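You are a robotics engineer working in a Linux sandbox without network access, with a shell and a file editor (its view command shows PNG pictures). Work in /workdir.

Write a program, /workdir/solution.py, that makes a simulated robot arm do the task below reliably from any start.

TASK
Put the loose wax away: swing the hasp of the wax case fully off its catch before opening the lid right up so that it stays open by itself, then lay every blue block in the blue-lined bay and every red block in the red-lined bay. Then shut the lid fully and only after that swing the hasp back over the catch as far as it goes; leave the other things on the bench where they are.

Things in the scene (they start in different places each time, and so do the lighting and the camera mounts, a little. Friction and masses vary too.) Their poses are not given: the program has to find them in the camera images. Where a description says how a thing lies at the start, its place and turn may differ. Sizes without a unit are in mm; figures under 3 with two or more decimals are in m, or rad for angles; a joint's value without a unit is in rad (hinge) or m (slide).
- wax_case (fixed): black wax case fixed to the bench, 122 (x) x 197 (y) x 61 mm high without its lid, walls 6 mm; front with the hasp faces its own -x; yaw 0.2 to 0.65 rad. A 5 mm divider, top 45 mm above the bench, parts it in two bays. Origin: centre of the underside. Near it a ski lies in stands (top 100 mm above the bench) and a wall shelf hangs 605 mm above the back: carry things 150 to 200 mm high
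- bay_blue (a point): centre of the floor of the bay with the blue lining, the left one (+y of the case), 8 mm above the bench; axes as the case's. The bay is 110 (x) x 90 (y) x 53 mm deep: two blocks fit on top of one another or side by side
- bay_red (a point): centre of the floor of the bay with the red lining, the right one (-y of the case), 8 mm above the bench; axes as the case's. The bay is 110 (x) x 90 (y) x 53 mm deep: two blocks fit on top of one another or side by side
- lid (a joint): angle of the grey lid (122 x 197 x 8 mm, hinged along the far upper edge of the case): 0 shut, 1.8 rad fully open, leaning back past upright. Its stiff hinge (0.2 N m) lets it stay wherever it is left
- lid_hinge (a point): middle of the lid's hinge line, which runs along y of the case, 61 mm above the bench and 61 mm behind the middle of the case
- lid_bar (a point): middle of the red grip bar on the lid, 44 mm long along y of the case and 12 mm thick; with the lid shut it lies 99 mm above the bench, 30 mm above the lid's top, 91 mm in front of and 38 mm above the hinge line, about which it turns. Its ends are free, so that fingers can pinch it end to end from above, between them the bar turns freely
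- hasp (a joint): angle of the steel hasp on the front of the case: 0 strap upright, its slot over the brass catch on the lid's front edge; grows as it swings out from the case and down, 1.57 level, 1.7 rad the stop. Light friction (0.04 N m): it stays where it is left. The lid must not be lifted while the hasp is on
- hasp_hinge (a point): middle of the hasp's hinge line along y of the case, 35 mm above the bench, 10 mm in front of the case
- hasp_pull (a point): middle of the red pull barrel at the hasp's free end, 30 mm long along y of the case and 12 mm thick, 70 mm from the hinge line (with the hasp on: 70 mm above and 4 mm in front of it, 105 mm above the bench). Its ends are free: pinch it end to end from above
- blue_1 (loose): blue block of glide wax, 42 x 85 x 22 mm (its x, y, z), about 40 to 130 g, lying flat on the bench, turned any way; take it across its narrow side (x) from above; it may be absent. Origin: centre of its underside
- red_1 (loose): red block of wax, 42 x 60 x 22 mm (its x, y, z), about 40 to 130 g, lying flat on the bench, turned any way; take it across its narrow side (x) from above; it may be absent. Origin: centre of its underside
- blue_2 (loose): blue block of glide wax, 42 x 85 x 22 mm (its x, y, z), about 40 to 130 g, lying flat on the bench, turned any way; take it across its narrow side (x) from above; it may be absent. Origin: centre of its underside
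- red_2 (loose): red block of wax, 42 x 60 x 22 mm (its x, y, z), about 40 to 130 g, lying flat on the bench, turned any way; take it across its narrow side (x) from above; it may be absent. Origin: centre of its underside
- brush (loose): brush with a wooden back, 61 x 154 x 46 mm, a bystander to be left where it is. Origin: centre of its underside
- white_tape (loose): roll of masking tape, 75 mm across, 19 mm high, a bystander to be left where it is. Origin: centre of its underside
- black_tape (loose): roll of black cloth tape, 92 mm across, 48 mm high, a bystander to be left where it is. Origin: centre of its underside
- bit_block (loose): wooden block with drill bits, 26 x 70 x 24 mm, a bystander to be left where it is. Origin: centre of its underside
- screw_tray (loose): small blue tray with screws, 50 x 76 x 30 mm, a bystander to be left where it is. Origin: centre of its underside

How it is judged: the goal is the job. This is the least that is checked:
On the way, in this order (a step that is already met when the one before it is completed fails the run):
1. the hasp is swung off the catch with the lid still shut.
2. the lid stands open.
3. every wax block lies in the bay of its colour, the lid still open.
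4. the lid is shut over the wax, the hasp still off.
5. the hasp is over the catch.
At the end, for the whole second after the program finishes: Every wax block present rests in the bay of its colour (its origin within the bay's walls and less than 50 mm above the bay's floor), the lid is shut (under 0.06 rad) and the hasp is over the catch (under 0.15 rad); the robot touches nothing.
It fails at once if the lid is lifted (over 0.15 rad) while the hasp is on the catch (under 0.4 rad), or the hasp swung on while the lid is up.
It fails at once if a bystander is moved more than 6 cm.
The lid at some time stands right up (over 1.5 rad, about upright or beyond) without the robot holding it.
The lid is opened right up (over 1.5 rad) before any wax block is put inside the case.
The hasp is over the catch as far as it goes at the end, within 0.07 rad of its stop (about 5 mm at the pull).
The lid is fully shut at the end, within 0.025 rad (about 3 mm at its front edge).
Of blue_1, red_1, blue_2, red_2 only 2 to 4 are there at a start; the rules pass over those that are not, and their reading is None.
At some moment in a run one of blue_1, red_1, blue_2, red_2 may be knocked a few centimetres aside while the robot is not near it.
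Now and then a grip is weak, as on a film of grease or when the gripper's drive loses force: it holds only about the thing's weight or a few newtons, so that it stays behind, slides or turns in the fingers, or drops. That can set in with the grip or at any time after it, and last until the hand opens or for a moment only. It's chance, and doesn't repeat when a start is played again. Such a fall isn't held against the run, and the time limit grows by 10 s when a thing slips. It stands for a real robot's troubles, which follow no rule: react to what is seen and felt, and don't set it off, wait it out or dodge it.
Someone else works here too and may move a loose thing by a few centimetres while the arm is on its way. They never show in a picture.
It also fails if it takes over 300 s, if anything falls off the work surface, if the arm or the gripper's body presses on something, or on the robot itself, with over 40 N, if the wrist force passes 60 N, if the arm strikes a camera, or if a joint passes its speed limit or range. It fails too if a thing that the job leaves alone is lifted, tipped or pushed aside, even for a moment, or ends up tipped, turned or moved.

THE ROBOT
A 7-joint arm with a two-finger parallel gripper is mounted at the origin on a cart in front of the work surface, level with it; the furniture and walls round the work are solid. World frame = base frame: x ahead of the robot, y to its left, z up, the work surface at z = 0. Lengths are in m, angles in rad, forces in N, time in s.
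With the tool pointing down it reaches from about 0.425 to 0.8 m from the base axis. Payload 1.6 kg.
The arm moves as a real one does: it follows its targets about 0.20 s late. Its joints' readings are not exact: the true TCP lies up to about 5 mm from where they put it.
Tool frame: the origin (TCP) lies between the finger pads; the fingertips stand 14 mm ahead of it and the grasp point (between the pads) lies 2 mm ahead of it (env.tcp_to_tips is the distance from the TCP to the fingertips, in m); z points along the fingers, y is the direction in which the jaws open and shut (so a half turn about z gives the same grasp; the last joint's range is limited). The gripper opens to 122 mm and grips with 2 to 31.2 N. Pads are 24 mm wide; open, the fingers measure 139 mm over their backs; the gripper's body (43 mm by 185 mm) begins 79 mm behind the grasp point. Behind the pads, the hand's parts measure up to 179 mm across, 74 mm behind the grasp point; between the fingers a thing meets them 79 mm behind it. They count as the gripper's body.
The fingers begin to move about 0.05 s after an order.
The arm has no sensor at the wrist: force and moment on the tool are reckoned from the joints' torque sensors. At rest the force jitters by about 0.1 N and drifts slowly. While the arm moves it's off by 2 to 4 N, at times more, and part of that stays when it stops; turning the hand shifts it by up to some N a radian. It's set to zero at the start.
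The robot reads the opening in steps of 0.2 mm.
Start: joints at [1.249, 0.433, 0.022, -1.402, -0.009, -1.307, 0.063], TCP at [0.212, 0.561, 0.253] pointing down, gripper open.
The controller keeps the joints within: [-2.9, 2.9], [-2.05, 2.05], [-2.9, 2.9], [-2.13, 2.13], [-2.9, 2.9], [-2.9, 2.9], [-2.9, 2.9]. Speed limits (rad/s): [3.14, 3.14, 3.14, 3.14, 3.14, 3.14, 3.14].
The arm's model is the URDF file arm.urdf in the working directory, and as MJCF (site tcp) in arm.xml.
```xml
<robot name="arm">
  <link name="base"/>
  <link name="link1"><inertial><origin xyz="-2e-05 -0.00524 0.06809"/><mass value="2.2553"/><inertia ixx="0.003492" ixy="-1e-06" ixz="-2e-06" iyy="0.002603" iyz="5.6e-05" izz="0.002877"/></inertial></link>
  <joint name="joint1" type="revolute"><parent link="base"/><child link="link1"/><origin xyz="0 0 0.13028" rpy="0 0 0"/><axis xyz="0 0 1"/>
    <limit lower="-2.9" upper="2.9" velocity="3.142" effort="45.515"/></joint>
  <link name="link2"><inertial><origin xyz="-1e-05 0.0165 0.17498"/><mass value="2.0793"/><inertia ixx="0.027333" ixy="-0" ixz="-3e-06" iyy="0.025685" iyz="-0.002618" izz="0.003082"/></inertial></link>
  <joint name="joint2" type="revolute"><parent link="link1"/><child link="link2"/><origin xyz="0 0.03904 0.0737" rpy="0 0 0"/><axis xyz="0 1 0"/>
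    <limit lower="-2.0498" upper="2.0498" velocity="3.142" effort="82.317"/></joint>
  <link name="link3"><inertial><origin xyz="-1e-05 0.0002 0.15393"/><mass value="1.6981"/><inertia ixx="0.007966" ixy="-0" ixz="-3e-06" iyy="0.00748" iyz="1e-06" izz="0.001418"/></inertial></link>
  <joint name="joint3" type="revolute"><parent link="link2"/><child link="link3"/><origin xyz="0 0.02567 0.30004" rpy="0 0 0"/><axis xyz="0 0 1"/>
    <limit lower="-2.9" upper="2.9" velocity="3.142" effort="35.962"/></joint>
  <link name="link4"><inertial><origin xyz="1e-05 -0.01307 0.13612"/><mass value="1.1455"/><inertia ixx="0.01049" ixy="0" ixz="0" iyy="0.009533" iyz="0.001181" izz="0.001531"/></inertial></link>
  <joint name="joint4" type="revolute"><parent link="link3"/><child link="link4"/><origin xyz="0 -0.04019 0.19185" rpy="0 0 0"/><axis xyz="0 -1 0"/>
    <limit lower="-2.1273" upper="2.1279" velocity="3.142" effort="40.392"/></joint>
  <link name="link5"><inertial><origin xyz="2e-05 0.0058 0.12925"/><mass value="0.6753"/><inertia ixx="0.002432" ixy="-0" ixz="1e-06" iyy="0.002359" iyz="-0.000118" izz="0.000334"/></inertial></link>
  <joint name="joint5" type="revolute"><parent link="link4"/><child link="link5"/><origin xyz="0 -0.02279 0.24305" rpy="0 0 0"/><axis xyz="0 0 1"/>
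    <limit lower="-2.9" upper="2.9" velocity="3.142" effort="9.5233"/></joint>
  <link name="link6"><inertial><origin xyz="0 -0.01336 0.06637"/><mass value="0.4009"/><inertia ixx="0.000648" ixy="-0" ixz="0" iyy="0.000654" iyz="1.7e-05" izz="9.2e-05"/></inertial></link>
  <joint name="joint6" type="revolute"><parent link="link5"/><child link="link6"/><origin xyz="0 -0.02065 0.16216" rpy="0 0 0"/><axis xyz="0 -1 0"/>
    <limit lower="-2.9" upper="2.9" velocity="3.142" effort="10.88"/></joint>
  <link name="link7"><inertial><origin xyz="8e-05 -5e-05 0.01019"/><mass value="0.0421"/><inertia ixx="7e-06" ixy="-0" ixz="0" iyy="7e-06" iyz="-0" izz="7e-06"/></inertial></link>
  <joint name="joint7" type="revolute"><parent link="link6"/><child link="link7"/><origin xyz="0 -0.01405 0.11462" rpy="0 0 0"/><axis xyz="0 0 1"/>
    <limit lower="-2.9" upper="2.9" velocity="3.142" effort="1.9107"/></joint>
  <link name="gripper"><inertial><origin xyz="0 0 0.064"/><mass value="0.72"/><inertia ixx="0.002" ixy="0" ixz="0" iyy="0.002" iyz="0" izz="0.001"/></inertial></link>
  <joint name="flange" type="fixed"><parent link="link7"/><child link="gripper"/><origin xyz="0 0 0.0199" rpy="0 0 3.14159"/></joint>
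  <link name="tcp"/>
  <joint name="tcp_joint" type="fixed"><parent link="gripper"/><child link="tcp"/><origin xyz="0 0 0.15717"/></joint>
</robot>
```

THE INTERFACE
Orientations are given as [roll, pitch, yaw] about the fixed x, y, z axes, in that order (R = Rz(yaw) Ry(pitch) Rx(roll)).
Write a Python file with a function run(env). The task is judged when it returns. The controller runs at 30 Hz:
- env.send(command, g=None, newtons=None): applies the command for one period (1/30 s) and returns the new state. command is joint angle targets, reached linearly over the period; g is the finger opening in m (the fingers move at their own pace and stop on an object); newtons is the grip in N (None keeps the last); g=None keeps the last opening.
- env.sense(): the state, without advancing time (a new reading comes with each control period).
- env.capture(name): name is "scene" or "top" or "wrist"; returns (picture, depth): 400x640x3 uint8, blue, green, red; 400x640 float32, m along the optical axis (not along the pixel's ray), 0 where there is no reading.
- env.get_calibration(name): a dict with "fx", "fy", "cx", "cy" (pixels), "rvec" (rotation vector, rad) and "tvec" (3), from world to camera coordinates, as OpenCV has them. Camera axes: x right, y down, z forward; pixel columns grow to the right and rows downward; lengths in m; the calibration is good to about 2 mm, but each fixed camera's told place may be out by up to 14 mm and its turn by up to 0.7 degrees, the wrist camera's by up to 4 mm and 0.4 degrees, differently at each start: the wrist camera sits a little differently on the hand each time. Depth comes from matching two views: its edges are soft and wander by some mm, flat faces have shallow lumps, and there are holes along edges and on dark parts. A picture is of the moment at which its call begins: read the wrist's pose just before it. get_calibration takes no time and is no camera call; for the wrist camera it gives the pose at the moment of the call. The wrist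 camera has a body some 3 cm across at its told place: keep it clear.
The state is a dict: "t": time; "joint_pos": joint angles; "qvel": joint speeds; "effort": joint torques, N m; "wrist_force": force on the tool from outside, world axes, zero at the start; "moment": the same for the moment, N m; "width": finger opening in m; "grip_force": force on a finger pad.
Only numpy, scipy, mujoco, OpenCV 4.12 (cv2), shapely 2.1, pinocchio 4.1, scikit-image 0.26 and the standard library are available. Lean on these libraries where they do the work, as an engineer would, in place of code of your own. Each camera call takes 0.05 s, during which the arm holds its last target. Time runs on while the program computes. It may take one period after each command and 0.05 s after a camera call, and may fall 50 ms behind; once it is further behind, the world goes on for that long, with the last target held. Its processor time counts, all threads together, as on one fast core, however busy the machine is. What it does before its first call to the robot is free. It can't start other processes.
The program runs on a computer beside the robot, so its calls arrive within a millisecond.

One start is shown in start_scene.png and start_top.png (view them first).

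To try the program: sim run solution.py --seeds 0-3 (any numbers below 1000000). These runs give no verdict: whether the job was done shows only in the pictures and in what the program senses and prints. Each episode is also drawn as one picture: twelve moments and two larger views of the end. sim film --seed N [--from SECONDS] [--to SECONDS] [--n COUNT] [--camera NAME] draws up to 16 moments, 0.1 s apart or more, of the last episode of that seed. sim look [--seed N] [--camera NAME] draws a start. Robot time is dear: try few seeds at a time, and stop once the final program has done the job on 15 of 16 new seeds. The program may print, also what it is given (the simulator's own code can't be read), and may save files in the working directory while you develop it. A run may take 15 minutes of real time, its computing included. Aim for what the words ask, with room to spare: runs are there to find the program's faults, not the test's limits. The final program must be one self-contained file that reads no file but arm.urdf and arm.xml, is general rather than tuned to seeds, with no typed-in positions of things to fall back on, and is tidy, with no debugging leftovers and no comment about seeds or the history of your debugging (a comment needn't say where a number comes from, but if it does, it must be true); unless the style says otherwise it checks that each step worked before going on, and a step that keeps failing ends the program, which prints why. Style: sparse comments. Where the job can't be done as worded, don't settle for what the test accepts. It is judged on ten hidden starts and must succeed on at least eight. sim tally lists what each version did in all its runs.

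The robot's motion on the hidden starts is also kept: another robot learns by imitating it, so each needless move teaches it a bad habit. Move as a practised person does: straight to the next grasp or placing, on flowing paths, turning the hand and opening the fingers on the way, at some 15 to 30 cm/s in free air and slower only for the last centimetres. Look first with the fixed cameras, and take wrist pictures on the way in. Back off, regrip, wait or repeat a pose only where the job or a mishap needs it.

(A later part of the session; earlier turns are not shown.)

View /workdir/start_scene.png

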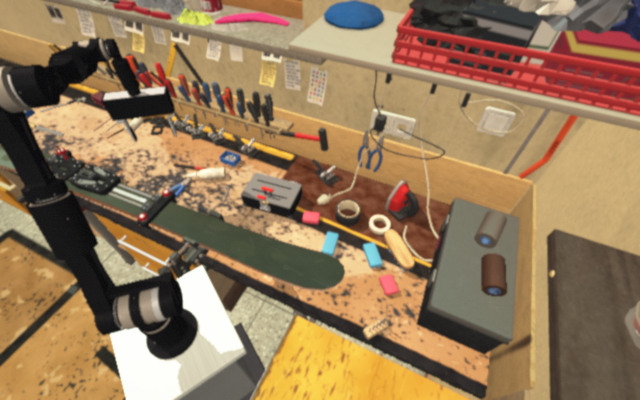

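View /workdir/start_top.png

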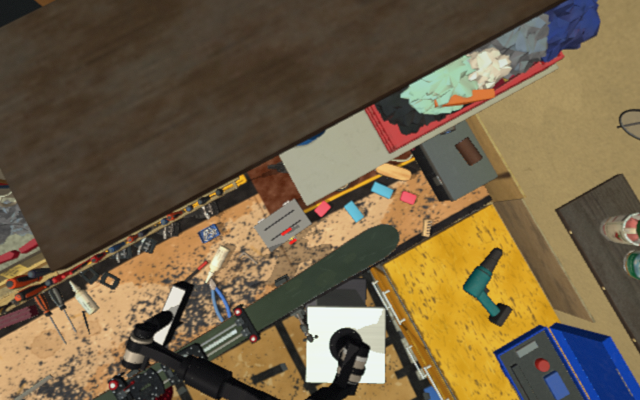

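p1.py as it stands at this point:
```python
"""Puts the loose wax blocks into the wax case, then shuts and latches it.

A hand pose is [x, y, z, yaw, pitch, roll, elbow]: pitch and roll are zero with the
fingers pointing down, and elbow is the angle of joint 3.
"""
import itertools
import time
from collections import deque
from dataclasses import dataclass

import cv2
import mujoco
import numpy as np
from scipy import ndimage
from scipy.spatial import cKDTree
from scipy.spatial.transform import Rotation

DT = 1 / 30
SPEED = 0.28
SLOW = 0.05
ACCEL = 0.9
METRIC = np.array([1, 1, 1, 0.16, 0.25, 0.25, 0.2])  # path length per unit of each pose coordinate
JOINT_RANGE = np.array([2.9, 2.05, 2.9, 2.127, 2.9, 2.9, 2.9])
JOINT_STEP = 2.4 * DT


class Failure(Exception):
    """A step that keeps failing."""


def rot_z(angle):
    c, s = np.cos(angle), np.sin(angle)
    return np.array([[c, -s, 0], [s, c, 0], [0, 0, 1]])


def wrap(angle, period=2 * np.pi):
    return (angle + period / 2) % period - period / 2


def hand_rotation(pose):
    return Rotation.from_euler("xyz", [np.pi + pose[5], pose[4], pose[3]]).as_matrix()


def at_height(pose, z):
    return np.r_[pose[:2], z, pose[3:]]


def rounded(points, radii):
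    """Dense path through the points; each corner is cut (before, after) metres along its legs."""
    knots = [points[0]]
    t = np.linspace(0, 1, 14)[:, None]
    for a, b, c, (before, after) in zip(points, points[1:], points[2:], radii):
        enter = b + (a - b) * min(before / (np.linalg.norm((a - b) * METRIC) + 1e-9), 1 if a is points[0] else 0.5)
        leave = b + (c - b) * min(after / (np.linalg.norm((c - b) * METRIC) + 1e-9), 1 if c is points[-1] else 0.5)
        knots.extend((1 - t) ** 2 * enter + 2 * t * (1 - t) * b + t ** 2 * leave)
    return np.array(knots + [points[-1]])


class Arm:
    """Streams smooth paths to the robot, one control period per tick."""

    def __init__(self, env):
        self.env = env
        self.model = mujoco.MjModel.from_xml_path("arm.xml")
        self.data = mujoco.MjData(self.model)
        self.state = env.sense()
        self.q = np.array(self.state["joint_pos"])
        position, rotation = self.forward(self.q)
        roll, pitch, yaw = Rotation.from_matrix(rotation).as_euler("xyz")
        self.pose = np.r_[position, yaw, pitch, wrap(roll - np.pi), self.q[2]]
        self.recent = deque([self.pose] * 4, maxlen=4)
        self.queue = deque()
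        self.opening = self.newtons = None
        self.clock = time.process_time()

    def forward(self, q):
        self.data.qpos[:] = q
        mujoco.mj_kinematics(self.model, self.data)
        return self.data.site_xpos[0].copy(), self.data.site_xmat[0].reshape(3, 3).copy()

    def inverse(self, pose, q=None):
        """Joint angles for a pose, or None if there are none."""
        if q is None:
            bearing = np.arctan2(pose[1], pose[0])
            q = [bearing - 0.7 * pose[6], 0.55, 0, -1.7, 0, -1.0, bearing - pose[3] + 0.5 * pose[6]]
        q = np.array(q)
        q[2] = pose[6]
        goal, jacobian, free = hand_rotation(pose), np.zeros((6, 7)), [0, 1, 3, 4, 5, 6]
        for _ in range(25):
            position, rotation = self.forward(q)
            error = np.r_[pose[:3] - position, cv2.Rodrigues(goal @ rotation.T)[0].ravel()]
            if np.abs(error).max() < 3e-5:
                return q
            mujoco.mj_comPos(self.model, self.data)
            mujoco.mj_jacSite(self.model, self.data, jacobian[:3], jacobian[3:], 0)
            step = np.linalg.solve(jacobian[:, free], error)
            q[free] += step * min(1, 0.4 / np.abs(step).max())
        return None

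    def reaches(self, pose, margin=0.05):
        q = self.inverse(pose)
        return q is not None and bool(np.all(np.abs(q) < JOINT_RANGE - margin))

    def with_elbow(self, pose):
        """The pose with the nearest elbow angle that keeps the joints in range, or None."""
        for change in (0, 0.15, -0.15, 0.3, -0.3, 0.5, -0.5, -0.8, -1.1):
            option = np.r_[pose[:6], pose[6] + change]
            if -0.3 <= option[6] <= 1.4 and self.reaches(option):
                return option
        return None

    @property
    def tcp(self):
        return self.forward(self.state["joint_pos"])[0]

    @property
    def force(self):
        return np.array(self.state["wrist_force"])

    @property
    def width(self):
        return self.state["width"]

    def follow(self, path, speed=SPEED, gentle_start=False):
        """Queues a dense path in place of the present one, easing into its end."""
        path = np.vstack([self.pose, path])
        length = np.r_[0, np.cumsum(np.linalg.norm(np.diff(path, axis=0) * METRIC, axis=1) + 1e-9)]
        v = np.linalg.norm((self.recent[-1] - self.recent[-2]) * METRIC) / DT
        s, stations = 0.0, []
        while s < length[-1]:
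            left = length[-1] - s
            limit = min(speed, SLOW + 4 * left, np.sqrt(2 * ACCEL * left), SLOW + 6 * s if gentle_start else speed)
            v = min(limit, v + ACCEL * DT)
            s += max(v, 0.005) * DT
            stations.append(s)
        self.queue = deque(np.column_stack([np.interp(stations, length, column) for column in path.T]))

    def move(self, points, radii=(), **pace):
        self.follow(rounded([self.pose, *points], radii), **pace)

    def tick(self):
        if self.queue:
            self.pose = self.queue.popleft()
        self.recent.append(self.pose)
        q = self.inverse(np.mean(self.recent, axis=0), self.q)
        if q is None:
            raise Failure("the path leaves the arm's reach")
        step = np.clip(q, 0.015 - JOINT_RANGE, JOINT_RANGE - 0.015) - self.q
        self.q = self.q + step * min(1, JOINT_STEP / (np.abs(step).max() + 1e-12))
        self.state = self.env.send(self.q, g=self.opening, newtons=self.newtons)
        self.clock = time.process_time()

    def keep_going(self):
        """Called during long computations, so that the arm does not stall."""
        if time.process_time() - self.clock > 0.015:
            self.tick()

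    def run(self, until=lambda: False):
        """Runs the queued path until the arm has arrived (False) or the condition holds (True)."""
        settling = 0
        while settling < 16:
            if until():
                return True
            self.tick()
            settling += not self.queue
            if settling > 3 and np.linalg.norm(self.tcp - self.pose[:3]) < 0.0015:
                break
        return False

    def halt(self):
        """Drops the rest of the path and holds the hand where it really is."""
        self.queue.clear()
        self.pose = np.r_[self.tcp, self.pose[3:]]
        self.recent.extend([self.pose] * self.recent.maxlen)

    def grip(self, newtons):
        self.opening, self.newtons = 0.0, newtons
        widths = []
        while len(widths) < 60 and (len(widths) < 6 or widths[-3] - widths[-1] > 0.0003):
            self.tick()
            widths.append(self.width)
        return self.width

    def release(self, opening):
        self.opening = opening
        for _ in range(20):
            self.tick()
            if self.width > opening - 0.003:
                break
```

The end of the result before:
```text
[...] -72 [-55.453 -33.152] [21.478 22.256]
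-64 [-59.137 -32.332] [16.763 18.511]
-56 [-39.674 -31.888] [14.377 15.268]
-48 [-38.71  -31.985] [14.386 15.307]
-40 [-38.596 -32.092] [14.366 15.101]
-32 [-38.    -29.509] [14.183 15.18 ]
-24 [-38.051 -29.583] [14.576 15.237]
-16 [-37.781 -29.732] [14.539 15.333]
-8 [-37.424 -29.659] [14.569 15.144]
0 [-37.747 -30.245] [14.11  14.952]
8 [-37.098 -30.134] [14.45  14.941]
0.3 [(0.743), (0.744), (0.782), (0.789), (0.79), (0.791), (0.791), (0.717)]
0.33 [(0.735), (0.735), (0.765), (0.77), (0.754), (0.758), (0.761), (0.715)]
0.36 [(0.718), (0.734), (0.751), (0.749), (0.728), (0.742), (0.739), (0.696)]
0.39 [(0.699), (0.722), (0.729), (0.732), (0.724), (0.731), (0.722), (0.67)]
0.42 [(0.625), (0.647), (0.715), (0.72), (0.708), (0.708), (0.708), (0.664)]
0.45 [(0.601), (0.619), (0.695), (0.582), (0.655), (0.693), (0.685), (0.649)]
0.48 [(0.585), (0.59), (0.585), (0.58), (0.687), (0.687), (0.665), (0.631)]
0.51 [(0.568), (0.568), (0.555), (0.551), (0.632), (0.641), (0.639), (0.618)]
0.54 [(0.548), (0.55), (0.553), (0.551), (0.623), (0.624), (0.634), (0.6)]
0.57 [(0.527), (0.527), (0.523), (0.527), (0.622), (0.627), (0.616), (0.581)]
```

```bash
cd /workdir; python - <<'E'
s=open('p1.py').read()
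s=s.replace('''JOINT_STEP = 2.4 * DT
''','''JOINT_STEP = 2.4 * DT
CARRY_HEIGHT = 0.18
BUMP_FORCE = 12.0
JAM_FORCE = 25.0

LID_SIZE = (0.122, 0.197)
LID_TOP = 0.069
RIM = 0.061
DIVIDER_TOP = 0.045
BAY_FLOOR = 0.008
BAY_HALF = np.array([0.055, 0.045])
BAY_Y = {"blue": 0.0475, "red": -0.0475}
CASE_YAWS = np.arange(0.1, 0.76, 0.05)

WAX_SIZE = {"blue": np.array([0.042, 0.085, 0.022]), "red": np.array([0.042, 0.060, 0.022])}
WAX_HSV = {"blue": ((89, 55, 80), (103, 190, 255)), "red": ((168, 75, 90), (179, 180, 255))}
WAX_GRIP = 22.0
HANDLE_GRIP = 14.0
HANDLE_OPENING = 0.068
''').replace("from scipy import ndimage\nfrom scipy.spatial import cKDTree\n","")
open('solution.py','w').write(s)
E
cat >> solution.py <<'E'


@dataclass(eq=False)
class Hinge:
    """The hasp or the lid, in the x-z plane of the case."""
    name: str
    pivot: tuple
    handle: tuple
    turn: int
    handle_length: float
    open_angle: float
    open_pitch: float
    shut_within: float
    angle: float = 0.0

    def handle_at(self, angle):
        x, z = np.add(self.pivot, rot_z(self.turn * angle)[:2, :2] @ self.handle)
        return np.array([x, 0, z])


@dataclass
class Case:
    origin: np.ndarray
    yaw: float

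    def world(self, local):
        return np.asarray(local) @ rot_z(self.yaw).T + self.origin

    def local(self, world):
        return (world - self.origin) @ rot_z(self.yaw)

    def outline(self):
        """Points along the upper edges of the open case."""
        x, y = np.divide(LID_SIZE, 2) - 0.003
        edges = [((-x, -y, RIM), (x, -y, RIM)), ((-x, y, RIM), (x, y, RIM)), ((-x, -y, RIM), (-x, y, RIM)),
                 ((-x, 0, DIVIDER_TOP), (x, 0, DIVIDER_TOP))]
        edges += [((-0.147, side, 0.04), (-x, side, 0.04)) for side in (-0.015, 0.015)]
        edges += [((x + 0.24 * h, -y, RIM + h), (x + 0.24 * h, y, RIM + h)) for h in (0, 0.04, 0.08, 0.12)]
        return self.world(np.vstack([np.linspace(a, b, 35) for a, b in edges]))


@dataclass(eq=False)
class Block:
    colour: str
    centre: np.ndarray
    axes: np.ndarray  # columns: across, along, through
    seen: float = 1.0  # share of the upper face that was visible

    @property
    def size(self):
        return WAX_SIZE[self.colour]

    @property
    def half_height(self):
        return np.abs(self.axes[2]) @ self.size / 2

    def covers(self, points, margin):
        return np.all(np.abs((points - self.centre) @ self.axes) < self.size / 2 + margin, axis=-1)

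    def in_frame(self, position, rotation):
        return Block(self.colour, (self.centre - position) @ rotation, rotation.T @ self.axes)


def kernel(size):
    return np.ones((size, size), np.uint8)


def thinned(points, cell):
    keys = np.round(points / cell).astype(np.int64) @ [1 << 32, 1 << 16, 1]
    return points[np.unique(keys, return_index=True)[1]]


def upper_plane(points, tolerance):
    """Centre and normal of the largest plane that faces up, or None."""
    rng = np.random.default_rng(0)
    points = points[rng.integers(len(points), size=1500)].astype(float)
    a, b, c = points[:150].reshape(3, 50, 3)
    normals = np.cross(b - a, c - a)
    normals /= np.linalg.norm(normals, axis=1, keepdims=True) + 1e-12
    close = (np.abs(points @ normals.T - np.sum(a * normals, axis=1)) < tolerance) & (np.abs(normals[:, 2]) > 0.6)
    inliers = close[:, close.sum(axis=0).argmax()]
    for _ in range(3):
        if inliers.sum() < 100:
            return None
        centre = points[inliers].mean(axis=0)
        normal = np.linalg.eigh(np.cov(points[inliers].T))[1][:, 0]
        inliers = np.abs((points - centre) @ normal) < tolerance
    return centre, normal * np.sign(normal[2])


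def plane_frame(normal):
    return cv2.Rodrigues(np.cross([0, 0, 1], normal) / np.sinc(np.arccos(min(normal[2], 1)) / np.pi))[0]


class View:
    """One picture, with a world point for each pixel."""

    def __init__(self, env, name, shift=(0, 0, 0), tilt=np.eye(3)):
        self.lens = env.get_calibration(name)
        image, depth = env.capture(name)
        self.close_up = name == "wrist"
        self.hsv = cv2.cvtColor(image, cv2.COLOR_BGR2HSV)
        self.depth = np.where(depth > 0, depth, cv2.medianBlur(depth, 3))
        step = cv2.morphologyEx(self.depth, cv2.MORPH_GRADIENT, kernel(3))
        self.solid = step < 0.022 * self.depth
        self.hidden = np.zeros(depth.shape, bool)
        self.mount(shift, tilt)

    def mount(self, shift, tilt):
        """Sets the correction to the camera's told pose."""
        lens = self.lens
        told = cv2.Rodrigues(np.array(lens["rvec"]))[0].T
        self.rotation, self.origin = tilt @ told, -tilt @ told @ lens["tvec"] + shift
        rows, columns = (np.arange(n, dtype=np.float32) for n in self.depth.shape)
        x, y = (columns - float(lens["cx"])) / float(lens["fx"]), (rows - float(lens["cy"])) / float(lens["fy"])
        seen = cv2.merge([self.depth * x, self.depth * y[:, None], self.depth])
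        self.points = cv2.transform(seen, np.c_[self.rotation, self.origin])

    def coordinates(self, origin, rotation):
        return cv2.split(cv2.transform(self.points, np.c_[rotation.T, -rotation.T @ origin]))

    def hide_hand(self, position, rotation, width):
        self.hand = position, rotation
        x, y, z = self.coordinates(position, rotation)
        fingers = (np.abs(x) < 0.016) & (np.abs(np.abs(y) - width / 2 - 0.004) < 0.006) & (z < 0.016)
        hand = (fingers | (z < -0.055)) & (self.depth > 0)
        self.hidden = cv2.dilate(hand.astype(np.uint8), kernel(9)) > 0
        self.solid &= ~self.hidden

    def cloud(self, stride):
        return self.points[::stride, ::stride][self.solid[::stride, ::stride]]

    def fit_rectangle(self, mask, centre, frame, size, reach, cell, yaws):
        """Best rectangle of masked pixels in a plane: its centre, its axes, the share seen and a score."""
        half = int((reach + np.hypot(*size) / 2) / cell) + 4
        shape = (2 * half + 1,) * 2
        rows, columns = np.mgrid[-half:half + 1, -half:half + 1].astype(np.float32)
        to_camera = self.rotation.T @ np.c_[frame[:, :2] * cell, centre - self.origin]
        x, y, z = cv2.split(cv2.transform(cv2.merge([columns, rows, np.ones_like(rows)]), to_camera))
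        u = np.float32(x / z * self.lens["fx"] + self.lens["cx"])
        v = np.float32(y / z * self.lens["fy"] + self.lens["cy"])
        depth, masked, hidden = (cv2.remap(layer, u, v, cv2.INTER_NEAREST)
                                 for layer in (self.depth, mask.astype(np.uint8), self.hidden.astype(np.uint8)))
        tolerance = 0.005 if self.close_up else 0.02
        inside = (masked > 0) & (np.abs(depth - z) < tolerance)
        unknown = (hidden > 0) | (depth < z - tolerance)
        evidence = cv2.GaussianBlur(np.float32(np.where(inside, 1, np.where(unknown, 0, -1))), (0, 0), 1.2)
        box = tuple(int(side / cell / 2) * 2 + 1 for side in size)

        def best_at(yaw):
            turn = cv2.getRotationMatrix2D((half, half), np.degrees(yaw), 1)
            turned = cv2.warpAffine(evidence, turn, shape)
            inner = cv2.boxFilter(turned, -1, box, normalize=False)
            outer = cv2.boxFilter(turned, -1, (box[0] + 6, box[1] + 6), normalize=False)
            _, score, _, (i, j) = cv2.minMaxLoc(1.7 * inner - 0.7 * outer)
            return score, yaw, (i - half) * cell, (j - half) * cell, inner[j, i] / (box[0] * box[1])

        yaw = max(map(best_at, yaws))[1]
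        score, yaw, a, b, share = max(map(best_at, yaw + np.linspace(-0.6, 0.6, 11) * (yaws[1] - yaws[0])))
        axes = frame @ rot_z(yaw)
        return centre + axes @ [a, b, 0], axes, share, score

    def fit_block(self, colour, mask, points):
        size = WAX_SIZE[colour]
        if self.close_up:
            plane = upper_plane(points, 0.0015)
            if plane is None:
                return None
            centre, frame = plane[0], plane_frame(plane[1]) if plane[1][2] < 0.997 else np.eye(3)
            faces, cell = ([0, 1, 2], [1, 2, 0], [2, 0, 1]), 0.0012
        else:
            centre, frame = np.r_[points[:, :2].mean(axis=0), np.percentile(points[:, 2], 65)], np.eye(3)
            if centre[2] < 0.033:
                centre[2] = size[2]
            faces, cell = ([0, 1, 2],), 0.0025
        fits = []
        for face in faces:
            top, axes, share, score = self.fit_rectangle(mask, centre, frame, size[face[:2]], 0.04, cell,
                                                         np.arange(20) * np.pi / 20)
            fits.append((score, Block(colour, top - axes[:, 2] * size[face[2]] / 2, axes[:, np.argsort(face)], share)))
            if share > 0.55:
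                break
        return max(fits, key=lambda fit: fit[0])[1]

    def wax_mask(self, colour, case):
        """Pixels of wax colour, less the case's linings and handles."""
        x, y, z = self.coordinates(case.origin, rot_z(case.yaw))
        y = np.abs(y)
        mask = (cv2.inRange(self.hsv, *WAX_HSV[colour]) > 0) & self.solid & (z > 0.008) & (z < 0.22)
        of_case = (np.abs(x) < 0.066) & (y < 0.103) & (z < RIM + 0.003)
        if self.close_up:
            in_bays = (np.abs(x) < 0.0515) & (y < 0.089) & ((y > 0.006) | (z > DIVIDER_TOP + 0.003))
            of_case &= ~(in_bays & (z > BAY_FLOOR + 0.006))
        return mask & ~of_case

    def blocks(self, colour, case, pause=lambda: None):
        mask = self.wax_mask(colour, case)
        count, labels, stats, _ = cv2.connectedComponentsWithStats(mask.astype(np.uint8))
        found = []
        for label in 1 + np.argsort(-stats[1:count, cv2.CC_STAT_AREA]):
            if stats[label, cv2.CC_STAT_AREA] < (300 if self.close_up else 25):
                break
            for _ in range(2):
                blob = mask & (labels == label)
                area = np.sum(self.depth[blob] ** 2) / self.lens["fx"] ** 2
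                points = self.points[blob]
                if area < (4e-4 if self.close_up else 7e-4) or not 0.3 < np.hypot(*points.mean(axis=0)[:2]) < 0.79:
                    break
                if not self.close_up and np.median(self.hsv[blob][:, 2]) < 140:
                    break
                pause()
                block = self.fit_block(colour, mask, points)
                if block is None or block.covers(points, 0.012).mean() < 0.3:
                    break
                found.append(block)
                mask[mask] = ~block.covers(self.points[mask], 0.005 if self.close_up else 0.012)
        return found


def hand_clearance(pose, opening, points):
    """Least gap to the points of the fingers, and of body and camera, coming in along the tool axis."""
    x, y, z = ((points - pose[:3]) @ hand_rotation(pose)).T
    fingers = np.max([np.abs(x) - 0.012, np.abs(np.abs(y) - opening / 2 - 0.0043) - 0.0043, z - 0.014], axis=0)
    body = np.max([np.abs(x) - 0.022, np.abs(y) - 0.093, z + 0.072], axis=0)
    carriages = np.max([np.abs(x) - 0.02, np.abs(y) - opening / 2 - 0.032, z + 0.06], axis=0)
    camera = np.maximum(np.hypot(x - 0.08, y + 0.025) - 0.022, z + 0.116)
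    return fingers.min(), min(body.min(), carriages.min(), camera.min())


@dataclass
class Grasp:
    block: Block
    pose: np.ndarray
    opening: float
    side: int  # the block's axis along which the jaws shut
    cost: float
    free: bool = True

    @property
    def width(self):
        return self.block.size[self.side]


class Job:
    def __init__(self, env):
        cv2.setNumThreads(1)
        self.env = env
        self.arm = Arm(env)
        self.hasp = Hinge("hasp", (-0.071, 0.035), (-0.004, 0.070), 1, 0.030, 1.55, -0.2, 0.045)
        self.lid = Hinge("lid", (0.061, RIM), (-0.091, 0.038), -1, 0.044, 1.78, 0.0, 0.017)
        self.mounts = {}
        self.stowed = {colour: [] for colour in WAX_SIZE}
        self.free_spot = None
        self.wrist_shift = np.zeros(3)
        self.calibrate_wrist()
        views = [self.levelled(name) for name in ("top", "scene")]
        self.rough_cases = {"top": self.find_case(views[0], np.array([0.45, 0.1, LID_TOP]), 0.4)}
        self.case = self.rough_cases["top"]
        self.rough_cases["scene"] = self.find_case(views[1], self.case.world([0, 0, LID_TOP]), 0.05)
        self.strays = self.merged_blocks(views)
        self.total = {colour: sum(b.colour == colour for b in self.strays) for colour in WAX_SIZE}
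        self.rough_clouds = {name: self.tall_things(view) for name, view in zip(self.mounts, views)}
        self.furniture = np.vstack(list(self.rough_clouds.values()))
        self.elbow = self.choose_elbow()

    # Seeing

    def wrist_view(self):
        state = self.env.sense()
        position, rotation = self.arm.forward(state["joint_pos"])
        view = View(self.env, "wrist", rotation @ self.wrist_shift)
        self.arm.tick()
        view.hide_hand(position, rotation, state["width"])
        return view

    def calibrate_wrist(self):
        """Corrects the wrist camera's place from where it sees the finger pads."""
        view = View(self.env, "wrist")
        near = (view.depth > 0) & (view.depth < 0.2)
        x, y, z = (c[near] for c in view.coordinates(*self.arm.forward(self.arm.state["joint_pos"])))
        pad = (y > 0) & (z > -0.012) & (z < 0.005)
        if pad.sum() < 100:
            raise Failure("the wrist camera does not see the fingers")
        face = np.median(y[pad & (np.abs(x) < 0.006)])
        tip = np.percentile(z[(np.abs(y - face) < 0.001) & (np.abs(x) < 0.007) & (z > 0)], 95)
        shift = [0.012 - np.percentile(x[pad], 90), self.arm.width / 2 - face, self.env.tcp_to_tips - 0.001 - tip]
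        self.wrist_shift = np.clip(shift, -0.006, 0.006)

    def levelled(self, name):
        """First picture of a fixed camera, corrected so that the bench lies at z = 0."""
        view = View(self.env, name)
        points = view.cloud(2)
        bench = (np.abs(points[:, 2]) < 0.03) & (points[:, 0] > 0.4) & (np.hypot(*points.T[:2]) < 0.8)
        centre, normal = upper_plane(points[bench], 0.007)
        tilt = plane_frame(normal).T
        self.mounts[name] = (np.r_[centre[:2], 0] - tilt @ centre, tilt)
        view.mount(*self.mounts[name])
        return view

    @staticmethod
    def find_case(view, near, reach):
        grey = view.hsv[..., 1] < 90
        centre, axes, share, _ = view.fit_rectangle(grey, near, np.eye(3), LID_SIZE, reach, 0.004, CASE_YAWS)
        if share < 0.4:
            raise Failure("the wax case is not to be seen")
        return Case(centre - [0, 0, LID_TOP], np.arctan2(axes[1, 0], axes[0, 0]))

    def tall_things(self, view):
        points = view.cloud(2)
        points = points[(points[:, 2] > 0.06) & (points[:, 2] < 0.35) & (np.hypot(*points.T[:2]) < 0.95)]
        off_case = np.any(np.abs(self.case.local(points)[:, :2]) > [0.11, 0.13], axis=1)
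        return thinned(points[off_case & (points[:, 0] > 0.28)], 0.01)

    def refine_case(self):
        """Locates the shut case with the wrist camera and ties the fixed cameras to it."""
        view = self.wrist_view()
        x, y, z = view.coordinates(self.case.origin, rot_z(self.case.yaw))
        lid = view.solid & (np.abs(x) < 0.045) & (np.abs(y) < 0.08) & (np.abs(z - LID_TOP) < 0.012)
        if lid.sum() < 2000:
            raise Failure("the wrist camera does not see the lid")
        near = np.r_[self.case.origin[:2], np.median(view.points[lid][:, 2])]
        self.arm.keep_going()
        centre, axes, share, _ = view.fit_rectangle(~view.hidden, near, np.eye(3), LID_SIZE, 0.03, 0.001,
                                                    self.case.yaw + np.linspace(-0.08, 0.08, 5))
        if share < 0.5:
            raise Failure("the wrist camera does not see enough of the lid")
        self.case = Case(centre - [0, 0, LID_TOP], np.arctan2(axes[1, 0], axes[0, 0]))
        for name, (shift, tilt) in self.mounts.items():
            error = self.case.origin - self.rough_cases[name].origin
            self.mounts[name] = (shift + error, tilt)
            self.rough_clouds[name] += error
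        self.furniture = np.vstack([*self.rough_clouds.values(), self.case.outline()])

    def merged_blocks(self, views):
        found = [b for view in views for colour in WAX_SIZE for b in view.blocks(colour, self.case, self.arm.keep_going)]
        merged = []
        for block in sorted(found, key=lambda b: -b.seen):
            alike = [b for b in merged if b.colour == block.colour]
            if len(alike) < 2 and not any(b.covers(block.centre, 0.016) for b in alike) and not self.over_case(block):
                merged.append(block)
        return merged

    def survey(self):
        """Wax outside the case, as the fixed cameras see it now."""
        return self.merged_blocks([View(self.env, name, *mount) for name, mount in self.mounts.items()])

    def over_case(self, block):
        return bool(np.all(np.abs(self.case.local(block.centre)[:2]) < np.divide(LID_SIZE, 2)))

    def is_stowed(self, block):
        x, y, z = self.case.local(block.centre)
        inside = np.all(np.abs([x, y - BAY_Y[block.colour]]) < BAY_HALF - 0.008)
        return inside and z + block.half_height < RIM - 0.002 and abs(block.axes[2, 2]) > 0.96

    def measure(self, hinge):
        """The angle of the hasp or lid in a wrist picture, or None."""
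        view = self.wrist_view()
        if hinge is self.hasp:
            hue, saturation, _ = cv2.split(view.hsv)
            points = self.case.local(view.points[view.solid & ((hue < 5) | (hue > 174)) & (saturation > 140)])
            arms = points[np.abs(points[:, 1]) < 0.012][:, ::2] - hinge.pivot
            angles = np.arange(-0.1, 1.8, 0.01)
            centres = np.array([hinge.handle_at(angle)[::2] for angle in angles]) - hinge.pivot
            arms = arms[np.abs(np.hypot(*arms.T) - np.hypot(*hinge.handle)) < 0.01][:1500]
            misfit = np.linalg.norm(arms[:, None] - centres, axis=2) - 0.006
            votes = np.exp(-(misfit / 0.002) ** 2).sum(axis=0)
            return angles[votes.argmax()] if votes.max() > 30 else None
        points = self.case.local(view.cloud(3))
        points = points[(np.abs(points[:, 1]) > 0.04) & (np.abs(points[:, 1]) < 0.09) & (points[:, 2] > RIM + 0.003)]
        x, z = (points[:, ::2] - hinge.pivot).T
        radius = np.hypot(x, z)
        on_lid = (radius > 0.05) & (radius < 0.118)
        if on_lid.sum() < 40:
            return None
        angles = np.arctan2(z, -x)[on_lid]
        eye_x, eye_z = self.case.local(view.origin)[::2] - hinge.pivot
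        if np.arctan2(eye_z, -eye_x) > np.median(angles):  # the outer face is the one in sight
            angles -= np.arcsin((LID_TOP - RIM) / radius[on_lid])
        return np.median(angles)

    # Moving

    def case_pose(self, local, pitch=0.0):
        """Jaws along the hinges, the wrist camera on the side away from the lid."""
        return np.r_[self.case.world(local), self.case.yaw + np.pi, pitch, 0, self.elbow]

    def choose_elbow(self):
        """The least swing of the elbow that keeps the last joint in range at the case."""
        spots = self.case.world([[0, BAY_Y["red"], CARRY_HEIGHT], [0.12, 0, 0.225]])
        for elbow in np.arange(0, 1.35, 0.1):
            if all(self.arm.reaches(np.r_[spot, self.case.yaw + np.pi, 0, 0, elbow], 0.08) for spot in spots):
                break
        return elbow

    def travel(self, goal, rise=CARRY_HEIGHT, descend_from=CARRY_HEIGHT, curve=(0.09, 0.06), start_high=False):
        """Queues a path up, across and down the tool axis to the goal."""
        axis = hand_rotation(goal)[:, 2]
        above = np.r_[goal[:3] + axis * (descend_from - goal[2]) / axis[2], goal[3:]]
        points, radii = [], []
        if not start_high and self.arm.pose[2] < rise - 0.005:
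            points, radii = [at_height(self.arm.pose, rise)], [(min(0.06, 0.4 * (rise - self.arm.pose[2])), curve[0])]
        a, b = self.case.local(self.arm.pose[:3]), self.case.local(above[:3])
        if (a[1] + 0.15) * (b[1] + 0.15) < 0 and max(a, b, key=lambda p: p[1])[0] < 0.05:
            passing = at_height(self.arm.pose + (above - self.arm.pose) * (a[1] + 0.15) / (a[1] - b[1]), descend_from)
            if self.case.local(passing[:3])[0] > 0.015:  # keep clear of the open lid
                points.append(np.r_[self.case.world([0.005, -0.15, 0])[:2], passing[2:]])
                radii.append((0.06, 0.06))
        self.arm.move([*points, above, goal], [*radii, curve], gentle_start=not self.arm.queue)

    def land(self, abort=lambda: False):
        """Finishes the queued descent; False if it was cut short by a bump or by the condition."""
        arm = self.arm
        history = deque([arm.force], maxlen=25)

        def stopped():
            history.append(arm.force)
            return abort() or np.linalg.norm(arm.force - np.median(history, axis=0)) > BUMP_FORCE

        if arm.run(stopped):
            arm.halt()
            return False
        return True

    def within(self, pose, distance):
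        return np.linalg.norm(self.arm.tcp - pose[:3]) < distance

    # Hasp and lid

    def handle_pose(self, hinge, angle):
        pitch = hinge.open_pitch * max(angle, 0) / hinge.open_angle
        return self.case_pose(hinge.handle_at(angle) + [0, 0, 0.001], pitch)

    def reach_handle(self, hinge):
        goal = self.handle_pose(hinge, hinge.angle)
        height = max(0.135, RIM + 0.122 * np.sin(min(self.lid.angle, np.pi / 2)) + 0.042)
        self.arm.opening = HANDLE_OPENING
        self.travel(goal, height, height, (0.025, 0.025) if self.lid.angle > 1 else (0.05, 0.05))
        return self.land()

    def reach_case(self):
        """Goes from the start to the hasp's pull, locating the case on the way."""
        arm = self.arm
        arm.opening = HANDLE_OPENING
        goal = self.handle_pose(self.hasp, 0)
        arm.move([at_height(goal, 0.24), goal], [(0.12, 0.07)])
        arm.run(lambda: self.within(goal, 0.115))
        self.refine_case()
        self.steer(self.handle_pose(self.hasp, 0))
        while self.hasp.open_pitch > -0.55 and not arm.reaches(self.handle_pose(self.hasp, self.hasp.open_angle)):
            self.hasp.open_pitch -= 0.05
        return self.land()

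    def steer(self, goal):
        """Bends the rest of the queued path to a slightly different goal."""
        arm = self.arm
        if len(arm.queue) < 6:
            arm.move([goal])
            return
        path = np.array(arm.queue)
        share = np.minimum(np.arange(1, len(path) + 1) / (0.5 * len(path)), 1)
        arm.queue = deque(path + np.outer(share ** 2 * (3 - 2 * share), goal - path[-1]))

    def swing(self, hinge, shut, at_handle=False):
        """Swings the hasp or lid to its end by its handle, and checks where it stays."""
        arm = self.arm
        end = -0.003 / np.hypot(*hinge.handle) if shut else hinge.open_angle  # shutting presses 3 mm home
        for _ in range(4):
            if (at_handle or self.reach_handle(hinge)) and abs(arm.grip(HANDLE_GRIP) - hinge.handle_length) < 0.005:
                rest = arm.force
                arm.follow([self.handle_pose(hinge, angle) for angle in np.linspace(hinge.angle, end, 40)[1:]], 0.16)
                if arm.run(lambda: arm.width < hinge.handle_length - 0.006
                           or np.linalg.norm(arm.force - rest) > JAM_FORCE):
                    arm.halt()
                angles = np.linspace(0, hinge.open_angle, 90)
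                hinge.angle = min(angles, key=lambda a: np.linalg.norm(self.handle_pose(hinge, a)[:3] - arm.pose[:3]))
            at_handle = False
            arm.release(HANDLE_OPENING)
            angle = self.measure(hinge)
            if angle is None:
                arm.move([at_height(arm.pose, 0.225)])
                arm.run()
                angle = self.measure(hinge)
            if angle is not None:
                hinge.angle = max(angle, 0)
                print(f"{hinge.name} at {angle:.3f} rad")
                if angle < hinge.shut_within if shut else angle > hinge.open_angle - 0.15:
                    return
        raise Failure(f"the {hinge.name} does not {'shut' if shut else 'open'}")

    # Wax

    def grasp_options(self, block):
        bearing = np.arctan2(block.centre[1], block.centre[0])
        upright = int(np.abs(block.axes[2]).argmax())
        up = block.axes[:, upright] * np.sign(block.axes[2, upright])
        for side, sign in itertools.product({0, 1} - {upright}, (1, -1)):
            jaw = sign * block.axes[:, side]
            yaw = bearing + 0.4 + wrap(np.arctan2(jaw[0], -jaw[1]) - bearing - 0.4)
            heading = np.array([np.cos(yaw), np.sin(yaw), 0])
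            square = np.arctan2(up @ heading, up[2])
            along = np.cross(jaw, up)
            spare = block.size[3 - side - upright] / 2 - 0.012
            leans = (0, -0.17, 0.17, -0.34, 0.34, -0.55, 0.55) if upright == 2 else (-0.55, 0.55, -0.3, 0.3)
            for lean, roll, slide, gap in itertools.product(leans, (0, -0.2, 0.2), (0, -0.45, 0.45, -0.9, 0.9),
                                                            (0.03, 0.018, 0.008)):
                pitch, tilt = square + lean, np.arcsin(-jaw[2]) + roll
                opening = block.size[side] + gap
                point = block.centre + up * (block.size[upright] / 2 - 0.004) + along * slide * spare
                dip = 0.014 * np.cos(pitch) + 0.012 * abs(np.sin(pitch)) + (opening / 2 + 0.008) * abs(np.sin(tilt))
                point[2] = max(point[2], block.centre[2] - block.half_height + 0.003 + dip)
                cost = (0.3 * abs(yaw - self.case.yaw - np.pi) + 4 * abs(abs(lean) - abs(leans[0])) + 12 * abs(roll)
                        + 1.5 * abs(slide) + 40 * (0.03 - gap) + 6 * side)
                if abs(pitch) < 0.7 and abs(tilt) < 0.6:
                    yield Grasp(block, np.r_[point, yaw, pitch, tilt, min(self.elbow, 0.6)], opening, side, cost)

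    def plan_grasp(self, block, nearby, keep=None):
        """The handiest grasp that clears everything around; keep is a pose worth staying close to."""
        points = np.vstack([self.furniture, nearby[~block.covers(nearby, 0.004)]])
        offset = points - block.centre
        points = points[np.hypot(*offset.T[:2]) < np.where(offset[:, 2] > 0.03, 0.19, 0.085)]
        points = np.vstack([points[~block.covers(points, 0.001)], block.centre - [0, 0, 0.1]])
        best = None
        for grasp in sorted(self.grasp_options(block), key=lambda g: g.cost):
            if best and grasp.cost >= best.cost:
                break
            if keep is not None and abs(grasp.pose[3] - keep[3]) > 2:
                grasp.cost += 3
            self.arm.keep_going()
            fingers, body = hand_clearance(grasp.pose, grasp.opening, points)
            grasp.free = fingers > -0.001 and body > 0.003
            grasp.cost += 600 * max(0.006 - fingers, 0) + 300 * max(0.018 - body, 0) + 10 * (not grasp.free)
            if best is None or grasp.cost < best.cost:
                grasp.pose = self.arm.with_elbow(grasp.pose)
                best = best if grasp.pose is None else grasp
        return best

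    def next_grasp(self):
        grid = np.array(list(itertools.product(np.linspace(-0.5, 0.5, 9), np.linspace(-0.5, 0.5, 15), (-0.5, 0.5))))
        wax = np.vstack([b.centre + grid * b.size @ b.axes.T for b in self.strays])
        grasps = [grasp for block in self.strays if (grasp := self.plan_grasp(block, wax))]
        if not grasps:
            raise Failure("a wax block lies out of reach")
        return min(grasps, key=lambda g: (not self.over_case(g.block),
                                          g.cost + 8 * np.linalg.norm(g.block.centre - self.case.origin)))

    def look_at_block(self, grasp):
        """The grasp planned afresh from a wrist picture, or None if the block is not there."""
        view = self.wrist_view()
        blocks = [b for b in view.blocks(grasp.block.colour, self.case, self.arm.keep_going)
                  if np.linalg.norm(b.centre - grasp.block.centre) < 0.09 and not self.is_stowed(b)]
        if not blocks:
            return None
        block = min(blocks, key=lambda b: np.linalg.norm(b.centre - grasp.block.centre))
        self.arm.keep_going()
        points = view.cloud(3)
        points = points[points[:, 2] > block.centre[2] - block.half_height + 0.007]
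        return self.plan_grasp(block, thinned(points, 0.004), grasp.pose)

    def pick(self, grasp):
        """Goes to a block, correcting on the way in, and grips it. Returns the grasp made, or None."""
        arm = self.arm
        behind_lid = self.case.local(arm.pose[:3])[0] > 0.07 and self.case.local(arm.pose[:3])[1] > -0.11
        self.travel(grasp.pose, 0.235 if behind_lid else CARRY_HEIGHT, max(CARRY_HEIGHT, grasp.pose[2] + 0.06))
        arm.run(lambda: arm.tcp[2] > 0.09)
        arm.opening = grasp.opening
        arm.run(lambda: arm.tcp[2] > 0.16)
        distance = 0.145
        for _ in range(5):
            if not self.land(lambda: self.within(grasp.pose, distance), ):
                return None
            fresh = self.look_at_block(grasp)
            if fresh is None:
                arm.halt()
                return None
            change = np.linalg.norm((fresh.pose - grasp.pose) * METRIC)
            grasp, arm.opening = fresh, fresh.opening
            if change < 0.004 + 0.3 * (arm.pose[2] - grasp.pose[2] - 0.02):
                self.steer(grasp.pose)
                if grasp.block.seen > 0.6:
                    break
            else:
                height = grasp.pose[2] + 0.07
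                self.travel(grasp.pose, height, max(arm.pose[2], height), (0.03, 0.02))
                arm.run(lambda: len(arm.queue) < 16)
            distance = 0.08
        if not grasp.free:
            raise Failure(f"there is no room for the fingers round a {grasp.block.colour} block")
        if not self.land() and not self.within(grasp.pose, 0.007):
            return None
        return grasp if abs(arm.grip(WAX_GRIP) - grasp.width) < 0.006 else None
E
```

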